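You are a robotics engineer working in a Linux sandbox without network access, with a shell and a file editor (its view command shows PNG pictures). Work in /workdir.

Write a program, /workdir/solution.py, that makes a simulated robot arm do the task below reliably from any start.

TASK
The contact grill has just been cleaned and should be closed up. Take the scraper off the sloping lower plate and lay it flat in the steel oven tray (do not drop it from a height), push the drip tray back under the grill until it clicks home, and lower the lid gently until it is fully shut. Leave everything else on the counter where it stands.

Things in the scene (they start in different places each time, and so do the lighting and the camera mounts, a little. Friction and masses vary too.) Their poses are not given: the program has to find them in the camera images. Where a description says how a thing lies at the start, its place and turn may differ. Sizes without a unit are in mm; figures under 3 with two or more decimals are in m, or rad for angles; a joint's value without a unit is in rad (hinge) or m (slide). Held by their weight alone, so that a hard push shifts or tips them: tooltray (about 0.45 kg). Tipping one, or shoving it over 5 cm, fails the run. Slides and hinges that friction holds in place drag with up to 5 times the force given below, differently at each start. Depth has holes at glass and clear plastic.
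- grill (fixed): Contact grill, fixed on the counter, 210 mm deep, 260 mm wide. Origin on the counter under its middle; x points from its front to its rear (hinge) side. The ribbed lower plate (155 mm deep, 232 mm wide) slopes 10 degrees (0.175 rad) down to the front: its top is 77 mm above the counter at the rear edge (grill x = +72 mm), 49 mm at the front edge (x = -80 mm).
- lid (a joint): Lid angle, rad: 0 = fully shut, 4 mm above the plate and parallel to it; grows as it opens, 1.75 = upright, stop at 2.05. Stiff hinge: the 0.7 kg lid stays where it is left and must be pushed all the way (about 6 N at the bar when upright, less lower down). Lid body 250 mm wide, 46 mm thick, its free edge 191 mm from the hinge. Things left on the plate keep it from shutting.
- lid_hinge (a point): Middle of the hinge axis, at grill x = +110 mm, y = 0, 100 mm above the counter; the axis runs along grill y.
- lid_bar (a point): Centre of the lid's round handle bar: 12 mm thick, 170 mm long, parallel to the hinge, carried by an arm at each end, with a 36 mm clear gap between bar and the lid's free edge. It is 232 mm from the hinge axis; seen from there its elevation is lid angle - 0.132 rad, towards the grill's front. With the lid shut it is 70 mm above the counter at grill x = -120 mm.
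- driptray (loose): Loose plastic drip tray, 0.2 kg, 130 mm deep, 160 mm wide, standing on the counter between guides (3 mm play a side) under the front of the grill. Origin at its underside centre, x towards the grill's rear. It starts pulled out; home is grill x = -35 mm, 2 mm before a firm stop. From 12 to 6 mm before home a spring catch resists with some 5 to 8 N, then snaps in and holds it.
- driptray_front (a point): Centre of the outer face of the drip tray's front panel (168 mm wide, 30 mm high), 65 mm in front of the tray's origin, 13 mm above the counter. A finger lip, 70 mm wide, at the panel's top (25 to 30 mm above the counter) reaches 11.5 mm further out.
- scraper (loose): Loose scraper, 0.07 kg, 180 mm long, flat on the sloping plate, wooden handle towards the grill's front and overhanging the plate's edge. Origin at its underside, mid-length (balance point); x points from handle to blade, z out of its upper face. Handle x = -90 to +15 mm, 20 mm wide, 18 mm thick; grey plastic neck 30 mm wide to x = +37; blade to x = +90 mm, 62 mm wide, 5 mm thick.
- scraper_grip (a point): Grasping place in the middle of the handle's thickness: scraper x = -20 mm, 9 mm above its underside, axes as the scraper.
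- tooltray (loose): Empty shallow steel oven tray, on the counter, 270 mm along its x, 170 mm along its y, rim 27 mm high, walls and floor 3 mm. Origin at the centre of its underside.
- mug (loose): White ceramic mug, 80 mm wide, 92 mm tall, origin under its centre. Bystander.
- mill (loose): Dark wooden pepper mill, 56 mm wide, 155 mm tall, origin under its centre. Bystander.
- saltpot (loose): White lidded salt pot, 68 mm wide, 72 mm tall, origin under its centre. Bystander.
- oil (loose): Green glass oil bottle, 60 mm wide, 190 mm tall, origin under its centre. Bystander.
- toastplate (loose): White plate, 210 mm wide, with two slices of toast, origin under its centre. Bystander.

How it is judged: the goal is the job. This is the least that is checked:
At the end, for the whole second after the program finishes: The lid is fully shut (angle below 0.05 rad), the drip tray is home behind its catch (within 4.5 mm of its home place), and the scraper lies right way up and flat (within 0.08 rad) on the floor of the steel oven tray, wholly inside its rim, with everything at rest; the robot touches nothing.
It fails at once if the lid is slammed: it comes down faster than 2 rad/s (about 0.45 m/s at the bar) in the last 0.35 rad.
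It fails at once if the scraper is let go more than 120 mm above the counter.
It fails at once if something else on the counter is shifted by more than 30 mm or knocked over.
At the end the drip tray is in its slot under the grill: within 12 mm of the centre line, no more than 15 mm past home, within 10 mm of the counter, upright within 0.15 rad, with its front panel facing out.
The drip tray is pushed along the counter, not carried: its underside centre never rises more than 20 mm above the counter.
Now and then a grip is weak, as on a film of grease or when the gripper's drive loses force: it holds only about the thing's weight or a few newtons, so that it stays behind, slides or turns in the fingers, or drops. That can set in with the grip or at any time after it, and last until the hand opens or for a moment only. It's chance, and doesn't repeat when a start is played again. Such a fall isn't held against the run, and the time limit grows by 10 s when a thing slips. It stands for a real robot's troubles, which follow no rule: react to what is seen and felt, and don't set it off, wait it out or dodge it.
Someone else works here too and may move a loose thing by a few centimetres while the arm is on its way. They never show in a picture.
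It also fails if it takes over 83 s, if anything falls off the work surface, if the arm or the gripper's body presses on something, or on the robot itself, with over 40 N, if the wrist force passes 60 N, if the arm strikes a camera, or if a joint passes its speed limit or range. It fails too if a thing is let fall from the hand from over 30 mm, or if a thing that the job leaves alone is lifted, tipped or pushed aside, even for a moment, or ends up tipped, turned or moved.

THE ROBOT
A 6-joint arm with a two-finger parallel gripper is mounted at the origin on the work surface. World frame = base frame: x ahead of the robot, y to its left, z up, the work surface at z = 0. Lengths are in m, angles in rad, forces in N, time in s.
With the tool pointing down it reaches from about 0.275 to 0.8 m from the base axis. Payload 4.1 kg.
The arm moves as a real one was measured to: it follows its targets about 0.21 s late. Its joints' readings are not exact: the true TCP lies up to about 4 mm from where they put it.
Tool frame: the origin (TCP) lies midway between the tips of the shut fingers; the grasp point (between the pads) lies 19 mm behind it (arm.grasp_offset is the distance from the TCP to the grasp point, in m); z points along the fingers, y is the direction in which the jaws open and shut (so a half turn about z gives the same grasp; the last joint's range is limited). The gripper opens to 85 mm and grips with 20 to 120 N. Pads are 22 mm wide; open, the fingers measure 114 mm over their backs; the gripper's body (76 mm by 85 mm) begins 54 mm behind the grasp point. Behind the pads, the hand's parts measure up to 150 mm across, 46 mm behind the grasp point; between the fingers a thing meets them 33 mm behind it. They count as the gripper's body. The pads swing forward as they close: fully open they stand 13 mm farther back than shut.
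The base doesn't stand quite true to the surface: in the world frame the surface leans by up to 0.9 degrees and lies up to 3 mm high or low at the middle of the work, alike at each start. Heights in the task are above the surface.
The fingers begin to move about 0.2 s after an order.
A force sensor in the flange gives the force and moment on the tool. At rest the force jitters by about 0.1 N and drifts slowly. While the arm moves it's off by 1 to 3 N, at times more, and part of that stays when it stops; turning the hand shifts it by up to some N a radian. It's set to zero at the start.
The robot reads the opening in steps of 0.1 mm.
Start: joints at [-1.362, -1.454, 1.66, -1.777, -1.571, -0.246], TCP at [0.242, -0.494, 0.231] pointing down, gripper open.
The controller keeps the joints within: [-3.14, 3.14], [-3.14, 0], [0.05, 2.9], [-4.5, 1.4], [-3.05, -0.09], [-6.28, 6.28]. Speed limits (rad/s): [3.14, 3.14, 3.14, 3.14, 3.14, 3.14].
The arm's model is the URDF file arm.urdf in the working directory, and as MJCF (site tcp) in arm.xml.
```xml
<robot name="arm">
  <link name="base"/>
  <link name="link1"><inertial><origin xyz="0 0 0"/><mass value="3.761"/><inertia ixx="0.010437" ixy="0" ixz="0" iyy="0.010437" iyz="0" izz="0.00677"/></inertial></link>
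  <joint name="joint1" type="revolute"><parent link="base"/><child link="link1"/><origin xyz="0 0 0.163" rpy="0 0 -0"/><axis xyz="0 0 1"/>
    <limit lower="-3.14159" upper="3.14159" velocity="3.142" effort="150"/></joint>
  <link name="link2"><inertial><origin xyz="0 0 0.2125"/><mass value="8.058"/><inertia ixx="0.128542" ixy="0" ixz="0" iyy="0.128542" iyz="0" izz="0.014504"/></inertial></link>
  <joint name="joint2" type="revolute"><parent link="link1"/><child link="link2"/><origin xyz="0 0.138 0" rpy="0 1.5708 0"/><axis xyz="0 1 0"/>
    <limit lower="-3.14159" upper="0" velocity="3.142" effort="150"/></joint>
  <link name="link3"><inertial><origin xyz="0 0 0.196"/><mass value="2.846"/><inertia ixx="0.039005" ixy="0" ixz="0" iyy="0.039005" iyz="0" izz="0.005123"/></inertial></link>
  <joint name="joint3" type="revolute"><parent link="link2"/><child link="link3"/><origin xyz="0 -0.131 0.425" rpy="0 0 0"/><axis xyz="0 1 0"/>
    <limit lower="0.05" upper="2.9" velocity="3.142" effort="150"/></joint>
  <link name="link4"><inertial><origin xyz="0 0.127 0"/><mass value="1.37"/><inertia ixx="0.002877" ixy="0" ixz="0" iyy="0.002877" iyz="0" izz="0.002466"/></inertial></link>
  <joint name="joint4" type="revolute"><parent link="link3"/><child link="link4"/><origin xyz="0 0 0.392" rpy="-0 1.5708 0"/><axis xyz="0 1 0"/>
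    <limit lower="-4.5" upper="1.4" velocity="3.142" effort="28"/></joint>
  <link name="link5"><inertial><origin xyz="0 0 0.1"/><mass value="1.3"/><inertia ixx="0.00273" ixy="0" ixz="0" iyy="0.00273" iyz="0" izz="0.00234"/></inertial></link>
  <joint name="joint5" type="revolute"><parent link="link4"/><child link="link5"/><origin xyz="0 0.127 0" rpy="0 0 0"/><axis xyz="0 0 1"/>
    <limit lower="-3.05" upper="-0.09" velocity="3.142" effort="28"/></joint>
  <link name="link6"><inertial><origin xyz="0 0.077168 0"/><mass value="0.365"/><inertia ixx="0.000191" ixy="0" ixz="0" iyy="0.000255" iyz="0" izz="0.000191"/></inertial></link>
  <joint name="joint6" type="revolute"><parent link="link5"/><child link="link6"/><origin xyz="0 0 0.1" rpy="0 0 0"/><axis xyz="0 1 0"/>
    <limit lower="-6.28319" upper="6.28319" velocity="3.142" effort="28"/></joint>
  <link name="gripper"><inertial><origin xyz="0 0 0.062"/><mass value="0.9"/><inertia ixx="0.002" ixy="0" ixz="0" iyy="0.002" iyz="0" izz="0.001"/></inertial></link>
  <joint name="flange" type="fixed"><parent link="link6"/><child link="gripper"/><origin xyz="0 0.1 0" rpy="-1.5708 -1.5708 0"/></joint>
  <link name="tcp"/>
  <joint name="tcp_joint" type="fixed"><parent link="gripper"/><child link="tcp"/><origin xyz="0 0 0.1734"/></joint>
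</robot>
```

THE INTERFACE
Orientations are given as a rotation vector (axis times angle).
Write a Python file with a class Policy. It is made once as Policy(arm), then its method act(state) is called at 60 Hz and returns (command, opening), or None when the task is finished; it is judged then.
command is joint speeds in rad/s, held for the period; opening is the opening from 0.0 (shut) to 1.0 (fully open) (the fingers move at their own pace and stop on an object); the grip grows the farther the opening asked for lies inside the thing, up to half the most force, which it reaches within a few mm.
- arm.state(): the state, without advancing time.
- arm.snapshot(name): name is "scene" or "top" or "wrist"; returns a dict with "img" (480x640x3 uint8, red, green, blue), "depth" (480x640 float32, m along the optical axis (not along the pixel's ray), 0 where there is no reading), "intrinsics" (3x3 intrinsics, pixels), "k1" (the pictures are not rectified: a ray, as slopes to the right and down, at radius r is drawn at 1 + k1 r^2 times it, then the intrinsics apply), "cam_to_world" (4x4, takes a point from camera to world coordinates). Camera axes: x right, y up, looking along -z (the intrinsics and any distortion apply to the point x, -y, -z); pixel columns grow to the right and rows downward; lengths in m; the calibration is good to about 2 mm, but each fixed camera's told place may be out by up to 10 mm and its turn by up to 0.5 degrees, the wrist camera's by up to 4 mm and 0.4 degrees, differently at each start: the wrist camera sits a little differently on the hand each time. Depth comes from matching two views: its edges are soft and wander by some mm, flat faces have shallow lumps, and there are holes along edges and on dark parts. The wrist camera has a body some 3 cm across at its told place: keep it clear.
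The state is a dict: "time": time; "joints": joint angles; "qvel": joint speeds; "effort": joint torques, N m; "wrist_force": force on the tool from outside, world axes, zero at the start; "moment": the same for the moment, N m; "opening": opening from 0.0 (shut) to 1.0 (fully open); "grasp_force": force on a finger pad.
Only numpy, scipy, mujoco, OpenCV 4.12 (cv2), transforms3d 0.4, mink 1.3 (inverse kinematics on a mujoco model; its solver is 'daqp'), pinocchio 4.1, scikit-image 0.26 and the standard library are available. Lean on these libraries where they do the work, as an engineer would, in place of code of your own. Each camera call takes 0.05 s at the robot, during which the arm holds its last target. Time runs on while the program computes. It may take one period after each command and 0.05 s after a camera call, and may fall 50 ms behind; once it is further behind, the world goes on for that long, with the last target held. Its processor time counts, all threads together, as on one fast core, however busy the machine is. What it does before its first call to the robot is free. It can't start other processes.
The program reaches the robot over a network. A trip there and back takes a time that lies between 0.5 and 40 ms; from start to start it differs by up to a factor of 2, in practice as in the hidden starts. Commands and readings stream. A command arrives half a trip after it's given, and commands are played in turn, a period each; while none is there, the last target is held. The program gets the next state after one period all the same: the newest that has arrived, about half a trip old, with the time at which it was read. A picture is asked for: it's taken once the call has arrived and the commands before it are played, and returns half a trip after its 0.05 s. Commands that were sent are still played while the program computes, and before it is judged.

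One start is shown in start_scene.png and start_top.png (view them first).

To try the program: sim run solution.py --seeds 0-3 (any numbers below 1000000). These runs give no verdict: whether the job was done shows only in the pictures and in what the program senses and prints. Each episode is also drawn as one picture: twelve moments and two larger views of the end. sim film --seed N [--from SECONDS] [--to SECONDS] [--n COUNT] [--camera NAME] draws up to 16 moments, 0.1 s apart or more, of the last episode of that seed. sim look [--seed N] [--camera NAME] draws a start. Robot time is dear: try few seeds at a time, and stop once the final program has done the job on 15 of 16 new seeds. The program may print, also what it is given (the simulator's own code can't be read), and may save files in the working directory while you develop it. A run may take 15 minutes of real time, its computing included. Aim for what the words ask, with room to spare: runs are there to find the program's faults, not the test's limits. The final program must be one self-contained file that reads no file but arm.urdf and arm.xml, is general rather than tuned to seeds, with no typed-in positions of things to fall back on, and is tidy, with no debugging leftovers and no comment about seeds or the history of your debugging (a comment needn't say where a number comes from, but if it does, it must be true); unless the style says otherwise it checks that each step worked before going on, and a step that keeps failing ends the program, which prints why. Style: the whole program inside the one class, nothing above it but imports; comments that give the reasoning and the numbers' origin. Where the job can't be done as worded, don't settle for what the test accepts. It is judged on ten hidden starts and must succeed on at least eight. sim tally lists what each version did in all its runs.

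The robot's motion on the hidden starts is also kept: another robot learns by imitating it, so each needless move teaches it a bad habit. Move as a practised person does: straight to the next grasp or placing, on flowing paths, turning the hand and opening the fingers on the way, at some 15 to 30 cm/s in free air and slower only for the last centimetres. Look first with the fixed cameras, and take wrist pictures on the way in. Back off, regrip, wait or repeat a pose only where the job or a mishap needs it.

```bash
cd /workdir; ls -la; cat arm.xml; sim --help; nproc
```

View /workdir/start_scene.png

View /workdir/start_top.png

```text
total 792
drwxr-xr-x  3 agent agent   4096 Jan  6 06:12 .
drwxr-xr-x 23 root  root    4096 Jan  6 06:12 ..
-rw-r--r--  1 agent agent   2853 Jan  1  1970 arm.urdf
-rw-r--r--  1 agent agent   1908 Jan  1  1970 arm.xml
drwxr-xr-x  2 agent agent   4096 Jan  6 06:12 pics
-rw-r--r--  1 agent agent 406566 Jan  1  1970 start_scene.png
-rw-r--r--  1 agent agent 376991 Jan  1  1970 start_top.png
<mujoco model="arm">
  <compiler angle="radian" eulerseq="XYZ"/>
  <worldbody>
    <body name="link1" pos="0 0 0.163" euler="0 0 -0">
      <joint name="joint1" axis="0 0 1" range="-3.14159 3.14159" armature="2.92"/>
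      <inertial pos="0 0 0" mass="3.761" fullinertia="0.010437 0.010437 0.00677 0 0 0"/>
      <body name="link2" pos="0 0.138 0" euler="0 1.5708 0">
        <joint name="joint2" axis="0 1 0" range="-3.14159 0" armature="2.92"/>
        <inertial pos="0 0 0.2125" mass="8.058" fullinertia="0.128542 0.128542 0.014504 0 0 0"/>
        <body name="link3" pos="0 -0.131 0.425" euler="0 0 0">
          <joint name="joint3" axis="0 1 0" range="0.05 2.9" armature="2.59"/>
          <inertial pos="0 0 0.196" mass="2.846" fullinertia="0.039005 0.039005 0.005123 0 0 0"/>
          <body name="link4" pos="0 0 0.392" euler="-0 1.5708 0">
            <joint name="joint4" axis="0 1 0" range="-4.5 1.4" armature="0.302"/>
            <inertial pos="0 0.127 0" mass="1.37" fullinertia="0.002877 0.002877 0.002466 0 0 0"/>
            <body name="link5" pos="0 0.127 0" euler="0 0 0">
              <joint name="joint5" axis="0 0 1" range="-3.05 -0.09" armature="0.297"/>
              <inertial pos="0 0 0.1" mass="1.3" fullinertia="0.00273 0.00273 0.00234 0 0 0"/>
              <body name="link6" pos="0 0 0.1" euler="0 0 0">
                <joint name="joint6" axis="0 1 0" range="-6.28319 6.28319" armature="0.292"/>
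                <inertial pos="0 0.077168 0" mass="0.365" fullinertia="0.000191 0.000255 0.000191 0 0 0"/>
                <body name="gripper" pos="0 0.1 0" euler="-1.5708 -1.5708 0">
                  <inertial pos="0 0 0.062" mass="0.9" diaginertia="0.002 0.002 0.001"/>
                  <site name="tcp" pos="0 0 0.1734"/>
                </body>
              </body>
            </body>
          </body>
        </body>
      </body>
    </body>
  </worldbody>
</mujoco>usage: sim [-h] {run,look,film,tally} ...

positional arguments:
  {run,look,film,tally}

options:
  -h, --help            show this help message and exit
4
```

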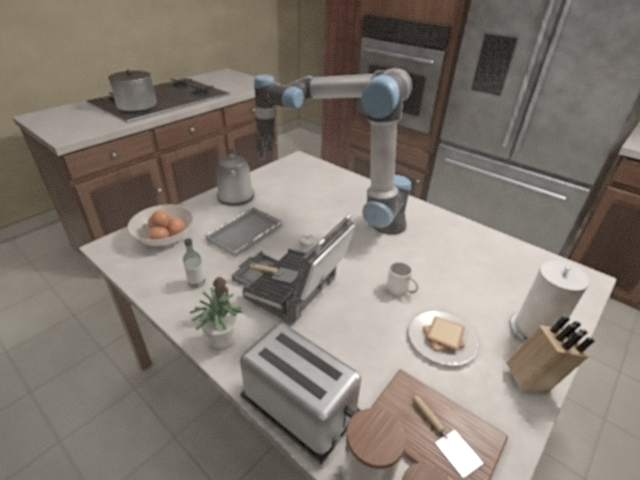

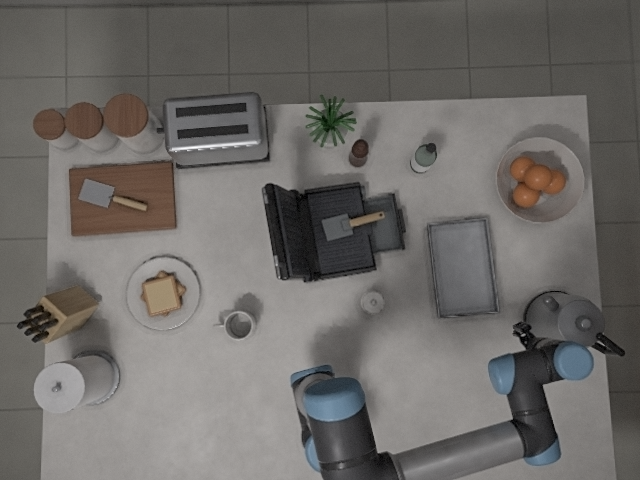

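```bash
cd /workdir; for c in run look film tally; do sim $c --help; done; cat arm.urdf | head -5; ls pics; for s in 1 2 3 4 5 6; do sim look --seed $s --camera top; done; python -c "import sys; print(sys.version)"; pip list 2>/dev/null
```

```text
usage: sim run [-h] [--seeds SEEDS] [--film] program

positional arguments:
  program

options:
  -h, --help     show this help message and exit
  --seeds SEEDS
  --film
usage: sim look [-h] [--seed SEED] [--camera CAMERA]

options:
  -h, --help       show this help message and exit
  --seed SEED
  --camera CAMERA
usage: sim film [-h] [--seed SEED] [--from START] [--to STOP] [--n N]
                [--camera CAMERA]

options:
  -h, --help       show this help message and exit
  --seed SEED
  --from START
  --to STOP
  --n N
  --camera CAMERA
usage: sim tally [-h] [program]

positional arguments:
  program

options:
  -h, --help  show this help message and exit
<robot name="arm">
  <link name="base"/>
  <link name="link1"><inertial><origin xyz="0 0 0"/><mass value="3.761"/><inertia ixx="0.010437" ixy="0" ixz="0" iyy="0.010437" iyz="0" izz="0.00677"/></inertial></link>
  <joint name="joint1" type="revolute"><parent link="base"/><child link="link1"/><origin xyz="0 0 0.163" rpy="0 0 -0"/><axis xyz="0 0 1"/>
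    <limit lower="-3.14159" upper="3.14159" velocity="3.142" effort="150"/></joint>
picture: /workdir/pics/look_1.png
picture: /workdir/pics/look_2.png
picture: /workdir/pics/look_3.png
picture: /workdir/pics/look_4.png
picture: /workdir/pics/look_5.png
picture: /workdir/pics/look_6.png
3.13.15 (main, Aug  5 2026, 12:25:43) [GCC 15.3.0]
```

```bash
cd /workdir; for s in 7 8 9; do sim look --seed $s --camera top; done; python -c "
import cv2,numpy as np
I=[cv2.imread(f'pics/look_{i}.png') for i in range(1,10)]
print(I[0].shape)
cv2.imwrite('m.png',np.vstack([np.hstack(I[i:i+3]) for i in (0,3,6)]))
"; sim look --seed 1 --camera wrist; python -c "import matplotlib"
```

View /workdir/m.png

View /workdir/pics/look_1.png

```text
picture: /workdir/pics/look_7.png
picture: /workdir/pics/look_8.png
picture: /workdir/pics/look_9.png
(480, 640, 3)
picture: /workdir/pics/look_10.png
Traceback (most recent call last):
  File "<string>", line 1, in <module>
    import matplotlib
ModuleNotFoundError: No module named 'matplotlib'
```

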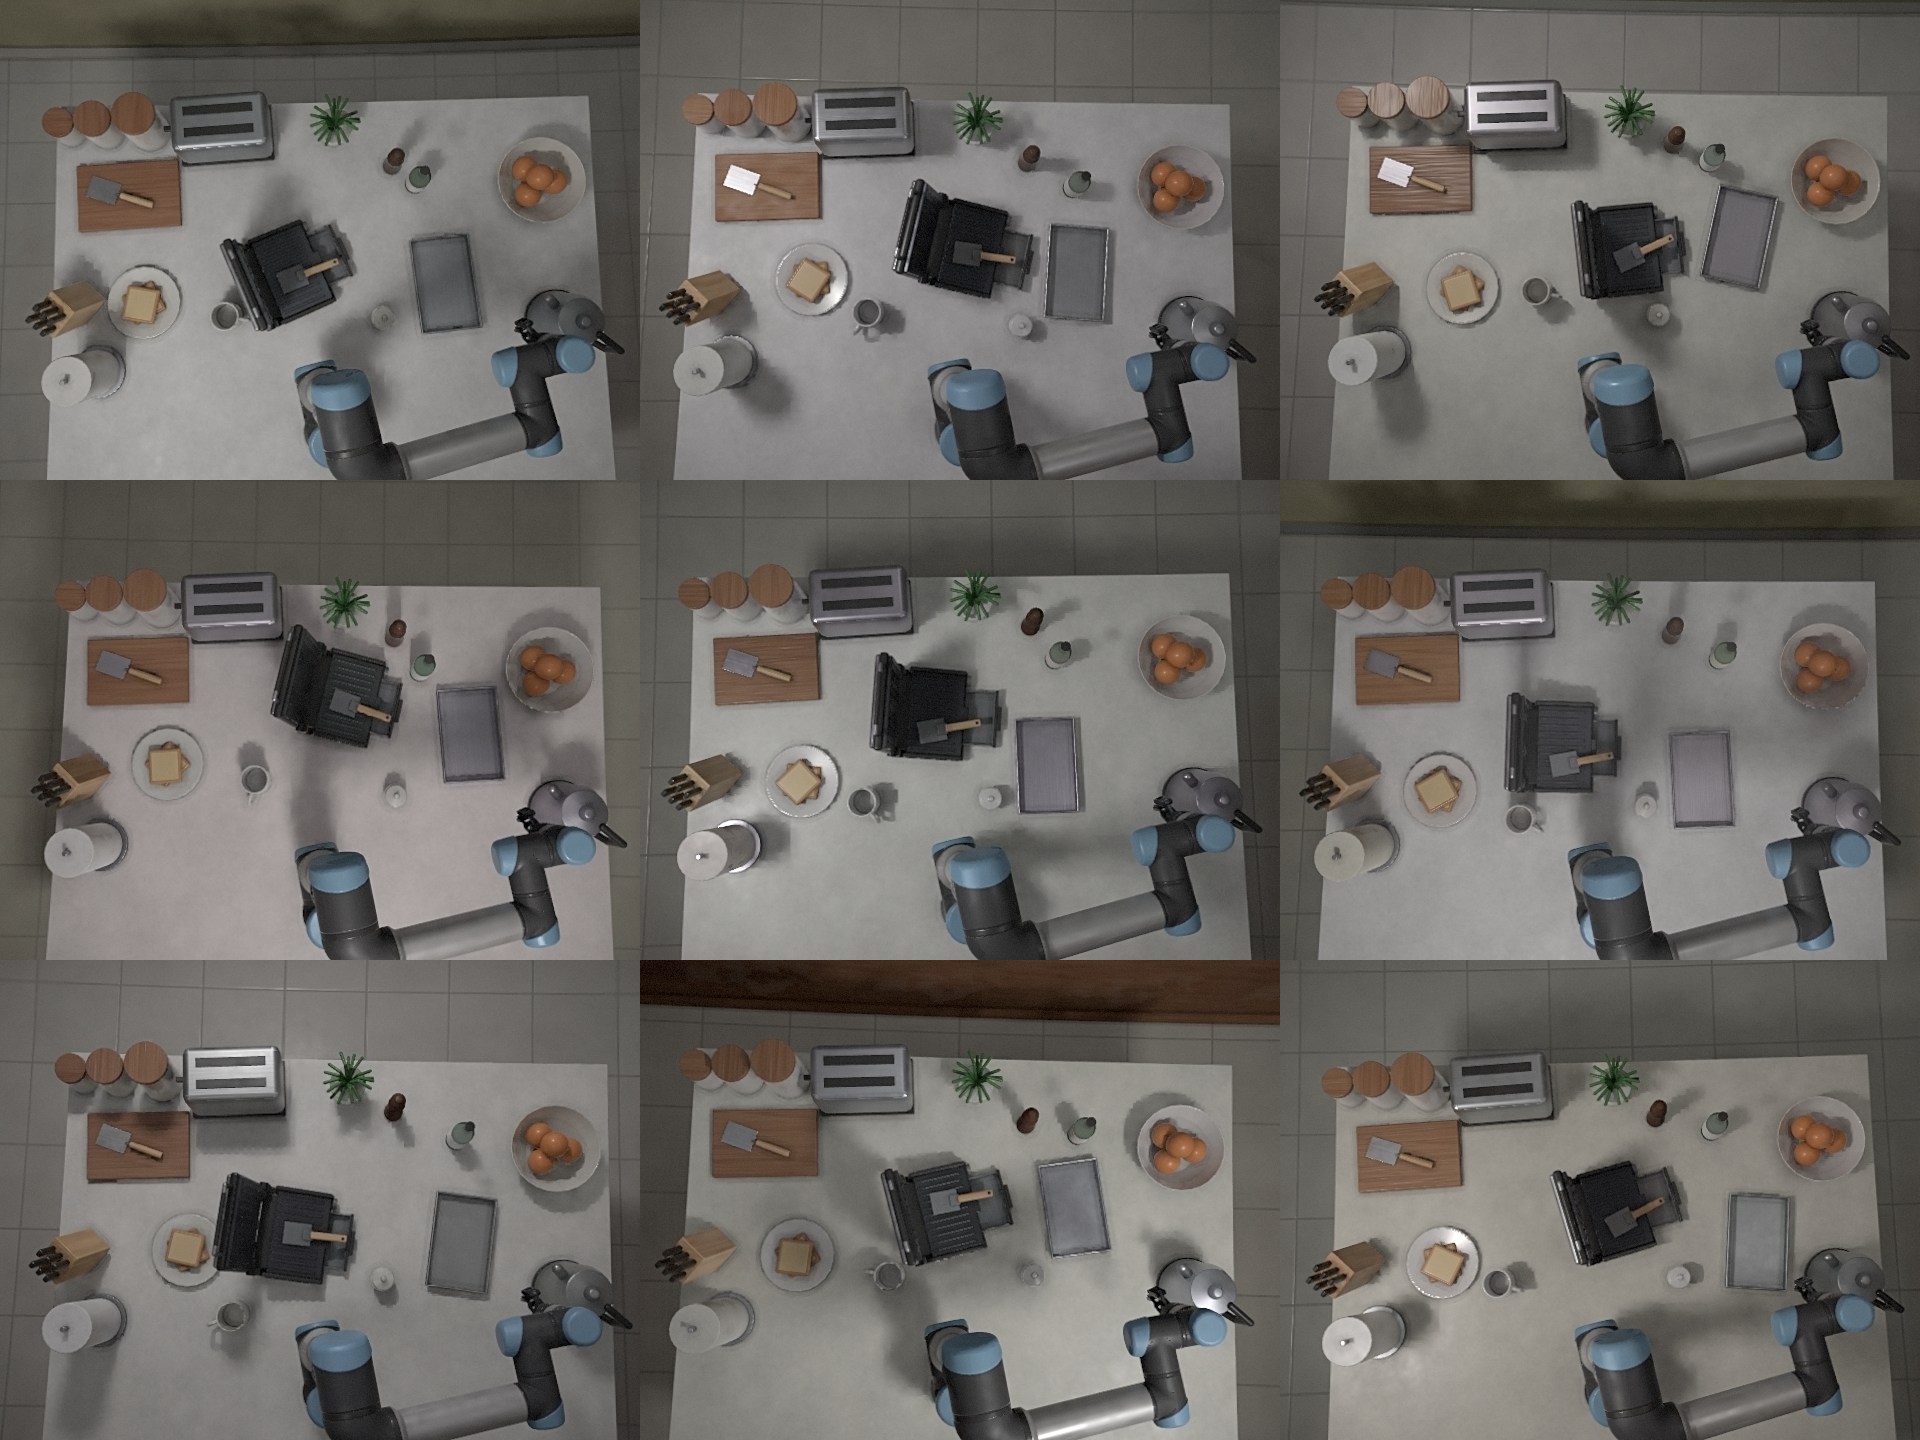

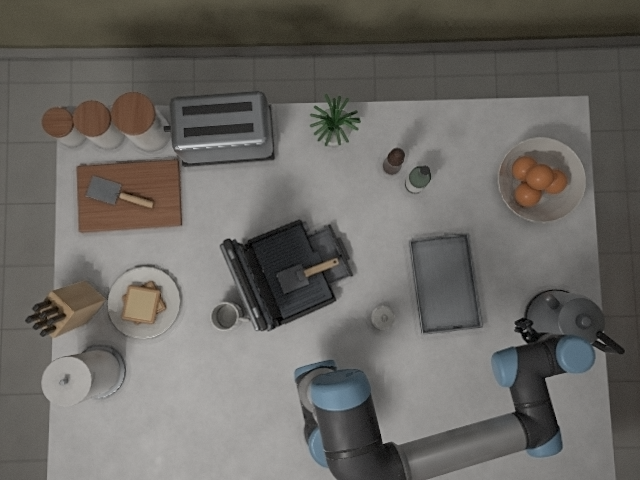

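```bash
cd /workdir; mkdir -p data; cat > grab.py <<'E'
import numpy as np, pickle, os, time
class Policy:
    def __init__(s, arm):
        s.arm=arm
    def act(s, st):
        d={n:s.arm.snapshot(n) for n in ('top','scene','wrist')}
        d['state']=st
        n=len(os.listdir('data'))
        print(st, s.arm.grasp_offset, [a for a in dir(s.arm) if a[0]!='_'])
        for k in ('top','scene','wrist'): print(k,d[k]['intrinsics'].round(1).tolist(),d[k]['k1'],d[k]['cam_to_world'].round(4).tolist())
        f='data/s_%d.pkl'%int(time.time()*1000)
        pickle.dump(d,open(f,'wb')); print(f)
        return None
E
time sim run grab.py --seeds 0-3; ls data
```

View /workdir/pics/look_10.png

```text
seed 0: ran (1.46 s)
  peaks (forces smoothed over 0.04 s; joint_speed as a share of its limit): {'wrist_N': 0.02, 'joint_speed': 0.0}
  printed:
    {'time': 0.0, 'joints': array([-1.362108, -1.4535  ,  1.660008, -1.777296, -1.5708  , -0.246108]), 'qvel': array([ 9.05300805e-04, -5.17574614e-04, -1.09156382e-03, -1.05228749e-03,
           -7.49364274e-04, -2.04799293e-05]), 'effort': array([-3.50215432e-02, -2.80888895e+01, -2.26853744e+01, -2.52569646e+00,
           -3.98523140e-03,  3.46832013e-03]), 'wrist_force': array([0., 0., 0.]), 'moment': array([-2.96223688e-05, -4.16796192e-04,  2.52124351e-04]), 'grasp_force': 0.0, 'opening': 0.9998360655737705} 0.0187 ['Unreachable', 'grasp_offset', 'snapshot', 'state']
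    top [[623.0, 0.0, 319.2], [0.0, 623.0, 242.0], [0.0, 0.0, 1.0]] 0.06582773902092574 [[-0.0102, 0.995, -0.0993, 0.3581], [-0.9999, -0.0098, 0.0042, 0.0223], [0.0032, 0.0994, 0.995, 1.823], [0.0, 0.0, 0.0, 1.0]]
    scene [[398.4, 0.0, 310.1], [0.0, 398.4, 238.0], [0.0, 0.0, 1.0]] 0.005235675888703275 [[-0.6707, -0.457, 0.5843, 1.2493], [0.7417, -0.42, 0.5229, 0.7021], [0.0065, 0.7841, 0.6206, 0.9915], [0.0, 0.0, 0.0, 1.0]]
    wrist [[358.3, 0.0, 323.1], [0.0, 358.3, 239.4], [0.0, 0.0, 1.0]] -0.03456209643681096 [[-0.8983, 0.4188, 0.1326, 0.2586], [-0.4393, -0.8563, -0.2717, -0.5732], [-0.0002, -0.3023, 0.9532, 0.3727], [0.0, 0.0, 0.0, 1.0]]
    data/s_1799216082879.pkl
seed 1: ran (1.68 s, 0.22 s of it while the program computed)
  peaks (forces smoothed over 0.04 s; joint_speed as a share of its limit): {'wrist_N': 0.02, 'joint_speed': 0.0}
  printed:
    {'time': 0.0, 'joints': array([-1.362096, -1.4535  ,  1.659996, -1.777308, -1.5708  , -0.246096]), 'qvel': array([-0.00013481,  0.00021563, -0.00086973, -0.0004889 ,  0.00214495,
            0.00129191]), 'effort': array([-3.31395246e-02, -2.81002701e+01, -2.26810790e+01, -2.52440759e+00,
            5.60511630e-03,  8.07875087e-03]), 'wrist_force': array([0., 0., 0.]), 'moment': array([0.0048309 , 0.00322042, 0.00182034]), 'grasp_force': 0.0, 'opening': 0.9998360655737705} 0.0187 ['Unreachable', 'grasp_offset', 'snapshot', 'state']
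    top [[623.0, 0.0, 319.2], [0.0, 623.0, 242.0], [0.0, 0.0, 1.0]] 0.06582773902092574 [[-0.0199, 0.9942, -0.1061, 0.3356], [-0.9998, -0.0203, -0.002, 0.0344], [-0.0041, 0.106, 0.9944, 1.8408], [0.0, 0.0, 0.0, 1.0]]
    scene [[398.4, 0.0, 310.1], [0.0, 398.4, 238.0], [0.0, 0.0, 1.0]] 0.005235675888703275 [[-0.6547, -0.4627, 0.5977, 1.254], [0.7559, -0.4036, 0.5155, 0.6818], [0.0027, 0.7893, 0.614, 0.9493], [0.0, 0.0, 0.0, 1.0]]
    wrist [[358.3, 0.0, 323.1], [0.0, 358.3, 239.4], [0.0, 0.0, 1.0]] -0.03456209643681096 [[-0.8983, 0.4188, 0.1326, 0.2586], [-0.4393, -0.8563, -0.2717, -0.5732], [-0.0002, -0.3023, 0.9532, 0.3727], [0.0, 0.0, 0.0, 1.0]]
    data/s_1799216080912.pkl
seed 2: ran (1.77 s, 0.3 s of it while the program computed)
  peaks (forces smoothed over 0.04 s; joint_speed as a share of its limit): {'wrist_N': 0.02, 'joint_speed': 0.0}
  printed:
    {'time': 0.0, 'joints': array([-1.362096, -1.4535  ,  1.660008, -1.777296, -1.5708  , -0.246096]), 'qvel': array([-0.00032238, -0.00072345,  0.00137115,  0.00011638,  0.00141615,
           -0.00112645]), 'effort': array([-3.49903656e-02, -2.81079202e+01, -2.26857136e+01, -2.52586947e+00,
           -3.19773520e-03, -6.25478509e-03]), 'wrist_force': array([0., 0., 0.]), 'moment': array([-7.41598707e-05,  7.01824934e-04,  5.29241587e-04]), 'grasp_force': 0.0, 'opening': 0.9998360655737705} 0.0187 ['Unreachable', 'grasp_offset', 'snapshot', 'state']
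    top [[623.0, 0.0, 319.2], [0.0, 623.0, 242.0], [0.0, 0.0, 1.0]] 0.06582773902092574 [[0.0139, 0.9943, -0.1059, 0.3505], [-0.9997, 0.0159, 0.0189, 0.0495], [0.0205, 0.1056, 0.9942, 1.8506], [0.0, 0.0, 0.0, 1.0]]
    scene [[398.4, 0.0, 310.1], [0.0, 398.4, 238.0], [0.0, 0.0, 1.0]] 0.005235675888703275 [[-0.6652, -0.4694, 0.5807, 1.2674], [0.7463, -0.3948, 0.5359, 0.7115], [-0.0223, 0.7898, 0.6129, 0.9733], [0.0, 0.0, 0.0, 1.0]]
    wrist [[358.3, 0.0, 323.1], [0.0, 358.3, 239.4], [0.0, 0.0, 1.0]] -0.03456209643681096 [[-0.8983, 0.4188, 0.1326, 0.2586], [-0.4393, -0.8563, -0.2717, -0.5732], [-0.0002, -0.3023, 0.9532, 0.3727], [0.0, 0.0, 0.0, 1.0]]
    data/s_1799216081294.pkl
seed 3: ran (1.73 s, 0.28 s of it while the program computed)
  peaks (forces smoothed over 0.04 s; joint_speed as a share of its limit): {'wrist_N': 0.02, 'joint_speed': 0.0}
  printed:
    {'time': 0.0, 'joints': array([-1.362096, -1.4535  ,  1.659996, -1.777296, -1.570788, -0.246096]), 'qvel': array([-0.00057008,  0.000702  ,  0.00057928,  0.00041579,  0.00020764,
           -0.00077323]), 'effort': array([-4.22541914e-02, -2.81207732e+01, -2.26876688e+01, -2.51613276e+00,
            8.97674415e-04, -1.24776918e-03]), 'wrist_force': array([0., 0., 0.]), 'moment': array([-0.0038031 ,  0.00059567,  0.0028992 ]), 'grasp_force': 0.0, 'opening': 0.9998360655737705} 0.0187 ['Unreachable', 'grasp_offset', 'snapshot', 'state']
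    top [[623.0, 0.0, 319.2], [0.0, 623.0, 242.0], [0.0, 0.0, 1.0]] 0.06582773902092574 [[0.0235, 0.9964, -0.0818, 0.3631], [-0.9997, 0.0235, -0.0013, 0.0329], [0.0007, 0.0818, 0.9966, 1.8507], [0.0, 0.0, 0.0, 1.0]]
    scene [[398.4, 0.0, 310.1], [0.0, 398.4, 238.0], [0.0, 0.0, 1.0]] 0.005235675888703275 [[-0.6659, -0.4656, 0.5829, 1.2679], [0.7459, -0.4019, 0.5311, 0.6969], [-0.013, 0.7884, 0.615, 0.9749], [0.0, 0.0, 0.0, 1.0]]
    wrist [[358.3, 0.0, 323.1], [0.0, 358.3, 239.4], [0.0, 0.0, 1.0]] -0.03456209643681096 [[-0.8983, 0.4188, 0.1326, 0.2586], [-0.4393, -0.8563, -0.2717, -0.5732], [-0.0002, -0.3023, 0.9532, 0.3727], [0.0, 0.0, 0.0, 1.0]]
    data/s_1799216081102.pkl
4 run
s_1799216080912.pkl
s_1799216081102.pkl
s_1799216081294.pkl
s_1799216082879.pkl

real	0m20.723s
user	0m0.035s
sys	0m0.012s
```

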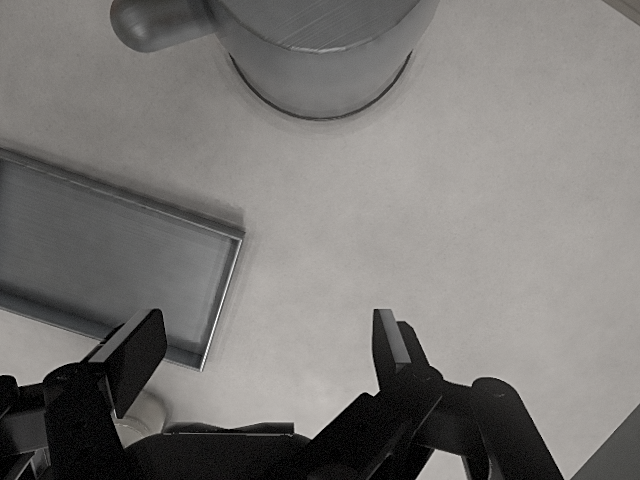

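```bash
cd /workdir; cd data; mv s_1799216082879.pkl s0.pkl; mv s_1799216080912.pkl s1.pkl; mv s_1799216081294.pkl s2.pkl; mv s_1799216081102.pkl s3.pkl; cd ..
cat > u.py <<'E'
import numpy as np, cv2, pickle
def cloud(s):
    K=s['intrinsics'];v,u=np.mgrid[:480,:640]
    x=(u-K[0,2])/K[0,0];y=(v-K[1,2])/K[1,1]
    a,b=x.copy(),y.copy()
    for _ in range(6):
        f=1+s['k1']*(a*a+b*b);a=x/f;b=y/f
    d=s['depth'];P=np.stack([a*d,-b*d,-d],-1)
    T=s['cam_to_world'];return P@T[:3,:3].T+T[:3,3]
def hm(s,lo=-.01,hi=.12):
    P=cloud(s);z=np.clip((P[...,2]-lo)/(hi-lo),0,1)
    c=cv2.applyColorMap((z*255).astype('u1'),cv2.COLORMAP_TURBO);c[s['depth']==0]=0
    return c
E
python -c "
from u import *
R=[]
for i in (0,1):
    d=pickle.load(open(f'data/s{i}.pkl','rb'))
    r=[]
    for n,sl in (('top',np.s_[140:360,210:520]),('scene',np.s_[160:380,130:440])):
        r+=[cv2.resize(x[sl],None,fx=2,fy=2,interpolation=cv2.INTER_NEAREST) for x in (d[n]['img'][...,::-1],hm(d[n]))]
    R+=[np.hstack(r[:2]),np.hstack(r[2:])]
cv2.imwrite('m.png',np.vstack(R))
import mujoco
m=mujoco.MjModel.from_xml_path('arm.xml');D=mujoco.MjData(m);D.qpos[:]=d['state']['joints'];mujoco.mj_kinematics(m,D)
T=np.eye(4);T[:3,:3]=D.site_xmat[0].reshape(3,3);T[:3,3]=D.site_xpos[0];print(T.round(4));print((np.linalg.inv(T)@d['wrist']['cam_to_world']).round(4))
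"
```

View /workdir/m.png

```text
[[ 0.4393 -0.8983 -0.      0.2416]
 [-0.8983 -0.4393 -0.     -0.4941]
 [ 0.      0.     -1.      0.2313]
 [ 0.      0.      0.      1.    ]]
[[ 1.000e-04  9.532e-01  3.023e-01  7.860e-02]
 [ 1.000e+00 -1.000e-04  2.000e-04  1.950e-02]
 [ 2.000e-04  3.023e-01 -9.532e-01 -1.414e-01]
 [ 0.000e+00  0.000e+00  0.000e+00  1.000e+00]]
```

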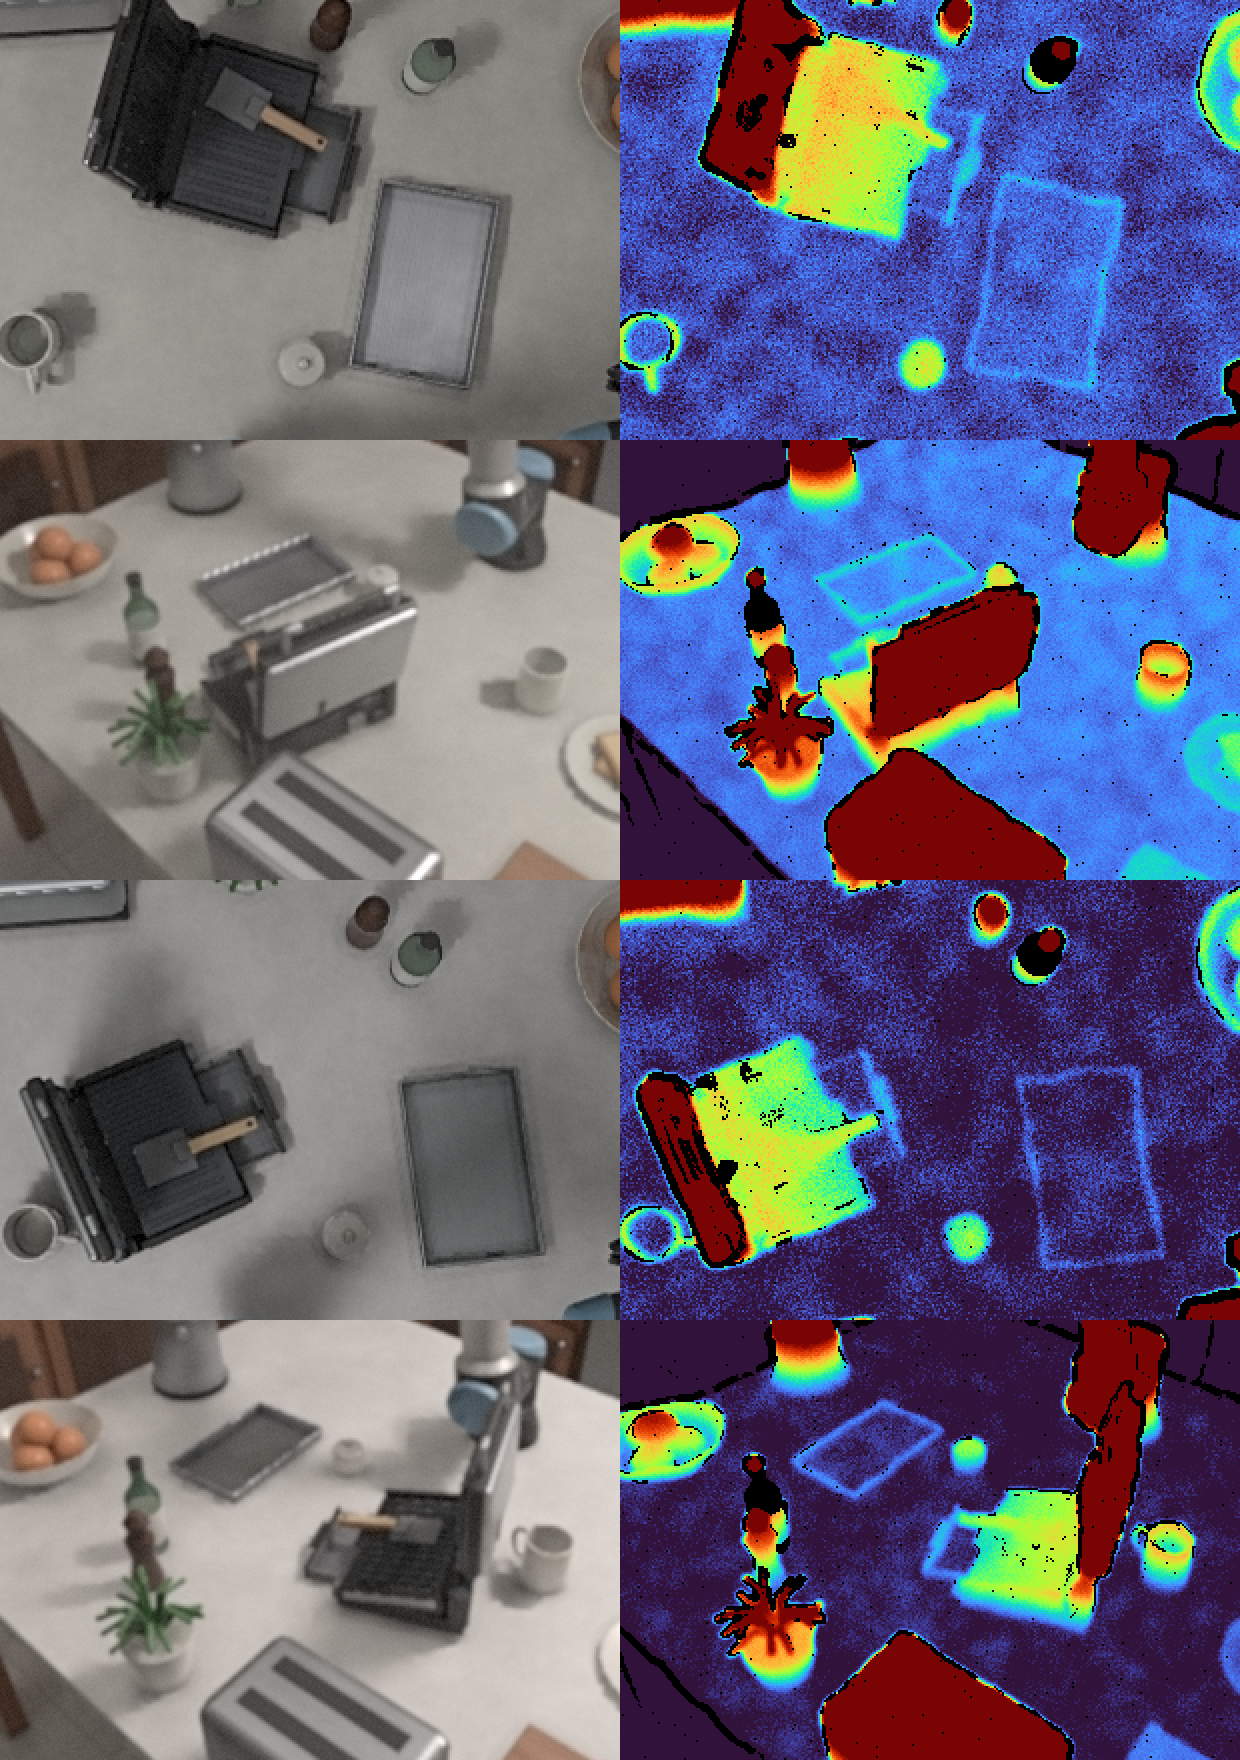

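```bash
cd /workdir; cat > core.py <<'E'
import numpy as np, cv2, mujoco, mink, pickle, os, time
from scipy.spatial.transform import Rotation as Rot
from scipy import ndimage
DT=1/60
class Core:
    def __init__(s, arm):
        s.arm=arm; s.m=mujoco.MjModel.from_xml_path('arm.xml'); s.cfg=mink.Configuration(s.m); s.fkd=mujoco.MjData(s.m)
        s.task=mink.FrameTask('tcp','site',1.0,0.3); s.lim=[mink.ConfigurationLimit(s.m)]
        s.gen=None; s.segs=[]; s.t=0; s.open=1.0; s.log=[]; s.pics=[]
    def fk(s,q):
        s.fkd.qpos[:]=q; mujoco.mj_kinematics(s.m,s.fkd); return s.fkd.site_xpos[0].copy(), s.fkd.site_xmat[0].reshape(3,3).copy()
    def rot(s,p): return (Rot.from_rotvec([p[4],p[5],0])*Rot.from_euler('xz',[np.pi,p[3]])).as_matrix()
    def act(s,st):
        s.st=st
        if s.gen is None:
            s.q=np.array(st['joints']); p,R=s.fk(s.q); s.base=np.r_[p,np.arctan2(R[1,0],R[0,0]),0,0]; s.goal=s.base.copy(); s.gen=s.run()
        try: next(s.gen)
        except StopIteration:
            f='data/e_%d.pkl'%int(time.time()*1000); pickle.dump(dict(log=s.log,pics=s.pics),open(f,'wb')); print(f); return None
        s.t+=DT
        p=s.base+sum(f(s.prof(s.t-t0,T,r)) for t0,T,r,f in s.segs); s.cmd=p
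        s.cfg.update(s.q); s.task.set_target(mink.SE3.from_rotation_and_translation(mink.SO3.from_matrix(s.rot(p)),p[:3]))
        for _ in range(2): s.cfg.integrate_inplace(mink.solve_ik(s.cfg,[s.task],DT,'daqp',damping=1e-6,limits=s.lim),DT)
        v=(s.cfg.q-s.q)/DT; v/=max(1,np.abs(v).max()/2.4); s.q=s.q+v*DT
        s.log.append(np.r_[st['time'],p,s.fk(st['joints'])[0],st['wrist_force'],st['moment'],st['opening'],st['grasp_force'],s.q,st['joints']])
        return v,s.open
    def prof(s,t,T,r):
        F=lambda t:0 if t<=0 else (t/2-r/(2*np.pi)*np.sin(np.pi*t/r) if t<r else t-r/2)
        return (F(t)-F(t-T))/T
    def move(s,g,v=.25,r=.4):
        d=np.array(g)-s.goal; T=max(np.linalg.norm(d[:3])/v,np.linalg.norm(d[3:])/1.3,r)
        s.segs.append((s.t,T,r,lambda u:u*d)); s.goal=np.array(g,float)
        yield from s.wait(T)
    def wait(s,T):
        for _ in range(int(round(T/DT))): yield
    def halt(s):
        s.base=s.cmd.copy(); s.goal=s.cmd.copy(); s.segs=[]
    def snap(s,n):
        p=s.arm.snapshot(n); p['name']=n; p['st']=s.st; p['after']=s.arm.state(); s.pics.append(p); return p
    def cloud(s,p):
        K=p['intrinsics'];v,u=np.mgrid[:480,:640]
        x=(u-K[0,2])/K[0,0];y=(v-K[1,2])/K[1,1]; a,b=x,y
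        for _ in range(3):
            f=1+p['k1']*(a*a+b*b);a=x/f;b=y/f
        d=p['depth'];P=np.stack([a*d,-b*d,-d],-1);T=p['cam_to_world'];return (P@T[:3,:3].T+T[:3,3])[d>0]
    def coarse(s,p):
        P=s.cloud(p); P=P[(abs(P[:,0]-.55)<.4)&(abs(P[:,1])<.6)&(P[:,2]>-.05)]
        Q=P[::7]; c=np.r_[0,0,np.median(Q[:,2])]; A=np.c_[Q[:,:2],np.ones(len(Q))]
        for tol in (.02,.012,.008):
            k=abs(Q[:,2]-A@c)<tol; c=np.linalg.lstsq(A[k],Q[k,2],rcond=None)[0]
        h=P[:,2]-P[:,:2]@c[:2]-c[2]
        i=((P[:,0]-.15)/.005).astype(int)*240+((P[:,1]+.6)/.005).astype(int)
        n=np.bincount(i,minlength=160*240); H=(np.bincount(i,h.clip(0,.11),160*240)/np.maximum(n,1)).reshape(160,240)
        H=H[tuple(ndimage.distance_transform_edt(n.reshape(160,240)==0,return_distances=False,return_indices=True))].astype('f4')
        best=(9,)
        X,Y=np.mgrid[-40:41,-40:41]*.005
        for a in np.radians(np.arange(0,360,5)):
            x=X*np.cos(a)+Y*np.sin(a); y=abs(-X*np.sin(a)+Y*np.cos(a))
            pl=(x>-.08)&(x<.07)&(y<.116); lid=(x>.1)&(x<.13)&(y<.12); out=((y>.137)&(y<.16)&(x>-.13)&(x<.1))|((x<-.11)&(x>-.135)&(y>.09)&(y<.16))
            t=(pl*(.049+(x+.08)*.18)+lid*.11).astype('f4'); m=(pl|lid|out).astype('f4')
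            r=cv2.matchTemplate(H,t,cv2.TM_SQDIFF,mask=m)/m.sum(); v,_,l,_=cv2.minMaxLoc(r)
            if v<best[0]: best=(v,.15+(l[1]+40.5)*.005,-.6+(l[0]+40.5)*.005,a)
        return best
E
cat > ex1.py <<'E'
import sys; sys.path.insert(0,'/workdir')
exec(open('/workdir/core.py').read())
class Policy(Core):
    def run(s):
        top=s.snap('top'); s.snap('scene'); s.snap('wrist')
        v,gx,gy,a=s.coarse(top); print(v**.5,gx,gy,a)
        ex=np.array([np.cos(a),np.sin(a),0]); ey=np.array([-np.sin(a),np.cos(a),0]); o=np.array([gx,gy,0])
        G=lambda x,y,z,yaw,t=0: np.r_[o+ex*x+ey*y+[0,0,z],yaw,(ey*t)[:2]]
        yield from s.move(G(-.2,0,.26,a-np.pi,-.175)); s.snap('wrist')
        yield from s.wait(.9); s.snap('wrist')
        yield from s.move(G(-.09,0,.19,a-np.pi,-.175)); yield from s.wait(.9); s.snap('wrist')
        s.open=.55
        yield from s.move(G(-.07,0,.12,a-np.pi,-.175)); yield from s.wait(.9); s.snap('wrist')
        s.open=0
        yield from s.move(G(-.2,0,.16,a-np.pi*1.5)); yield from s.wait(.9); s.snap('wrist'); s.snap('top'); s.snap('scene')
E
sim run ex1.py --seeds 0-2
```

```text
seed 0: ran (10.08 s, 0.7 s of it while the program computed)
  peaks (forces smoothed over 0.04 s; joint_speed as a share of its limit): {'wrist_N': 0.9, 'joint_speed': 0.37}
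  printed:
    0.007346520643123938 0.6375 -0.007499999999999951 1.3089969389957472
    data/e_1799216402021.pkl
seed 1: ran (10.26 s, 0.57 s of it while the program computed)
  peaks (forces smoothed over 0.04 s; joint_speed as a share of its limit): {'wrist_N': 0.9, 'joint_speed': 0.38}
  printed:
    0.006433636504989809 0.4425 0.13250000000000006 1.9198621771937625
    data/e_1799216403191.pkl
seed 2: ran (9.82 s, 0.68 s of it while the program computed)
  peaks (forces smoothed over 0.04 s; joint_speed as a share of its limit): {'wrist_N': 0.9, 'joint_speed': 0.37}
  printed:
    0.006429232308165062 0.5275 -0.007499999999999951 1.3962634015954636
    data/e_1799216403074.pkl
seed 0 drawn, picture: /workdir/pics/film_7_0.png
seed 1 drawn, picture: /workdir/pics/film_7_1.png
seed 2 drawn, picture: /workdir/pics/film_7_2.png
3 run
```

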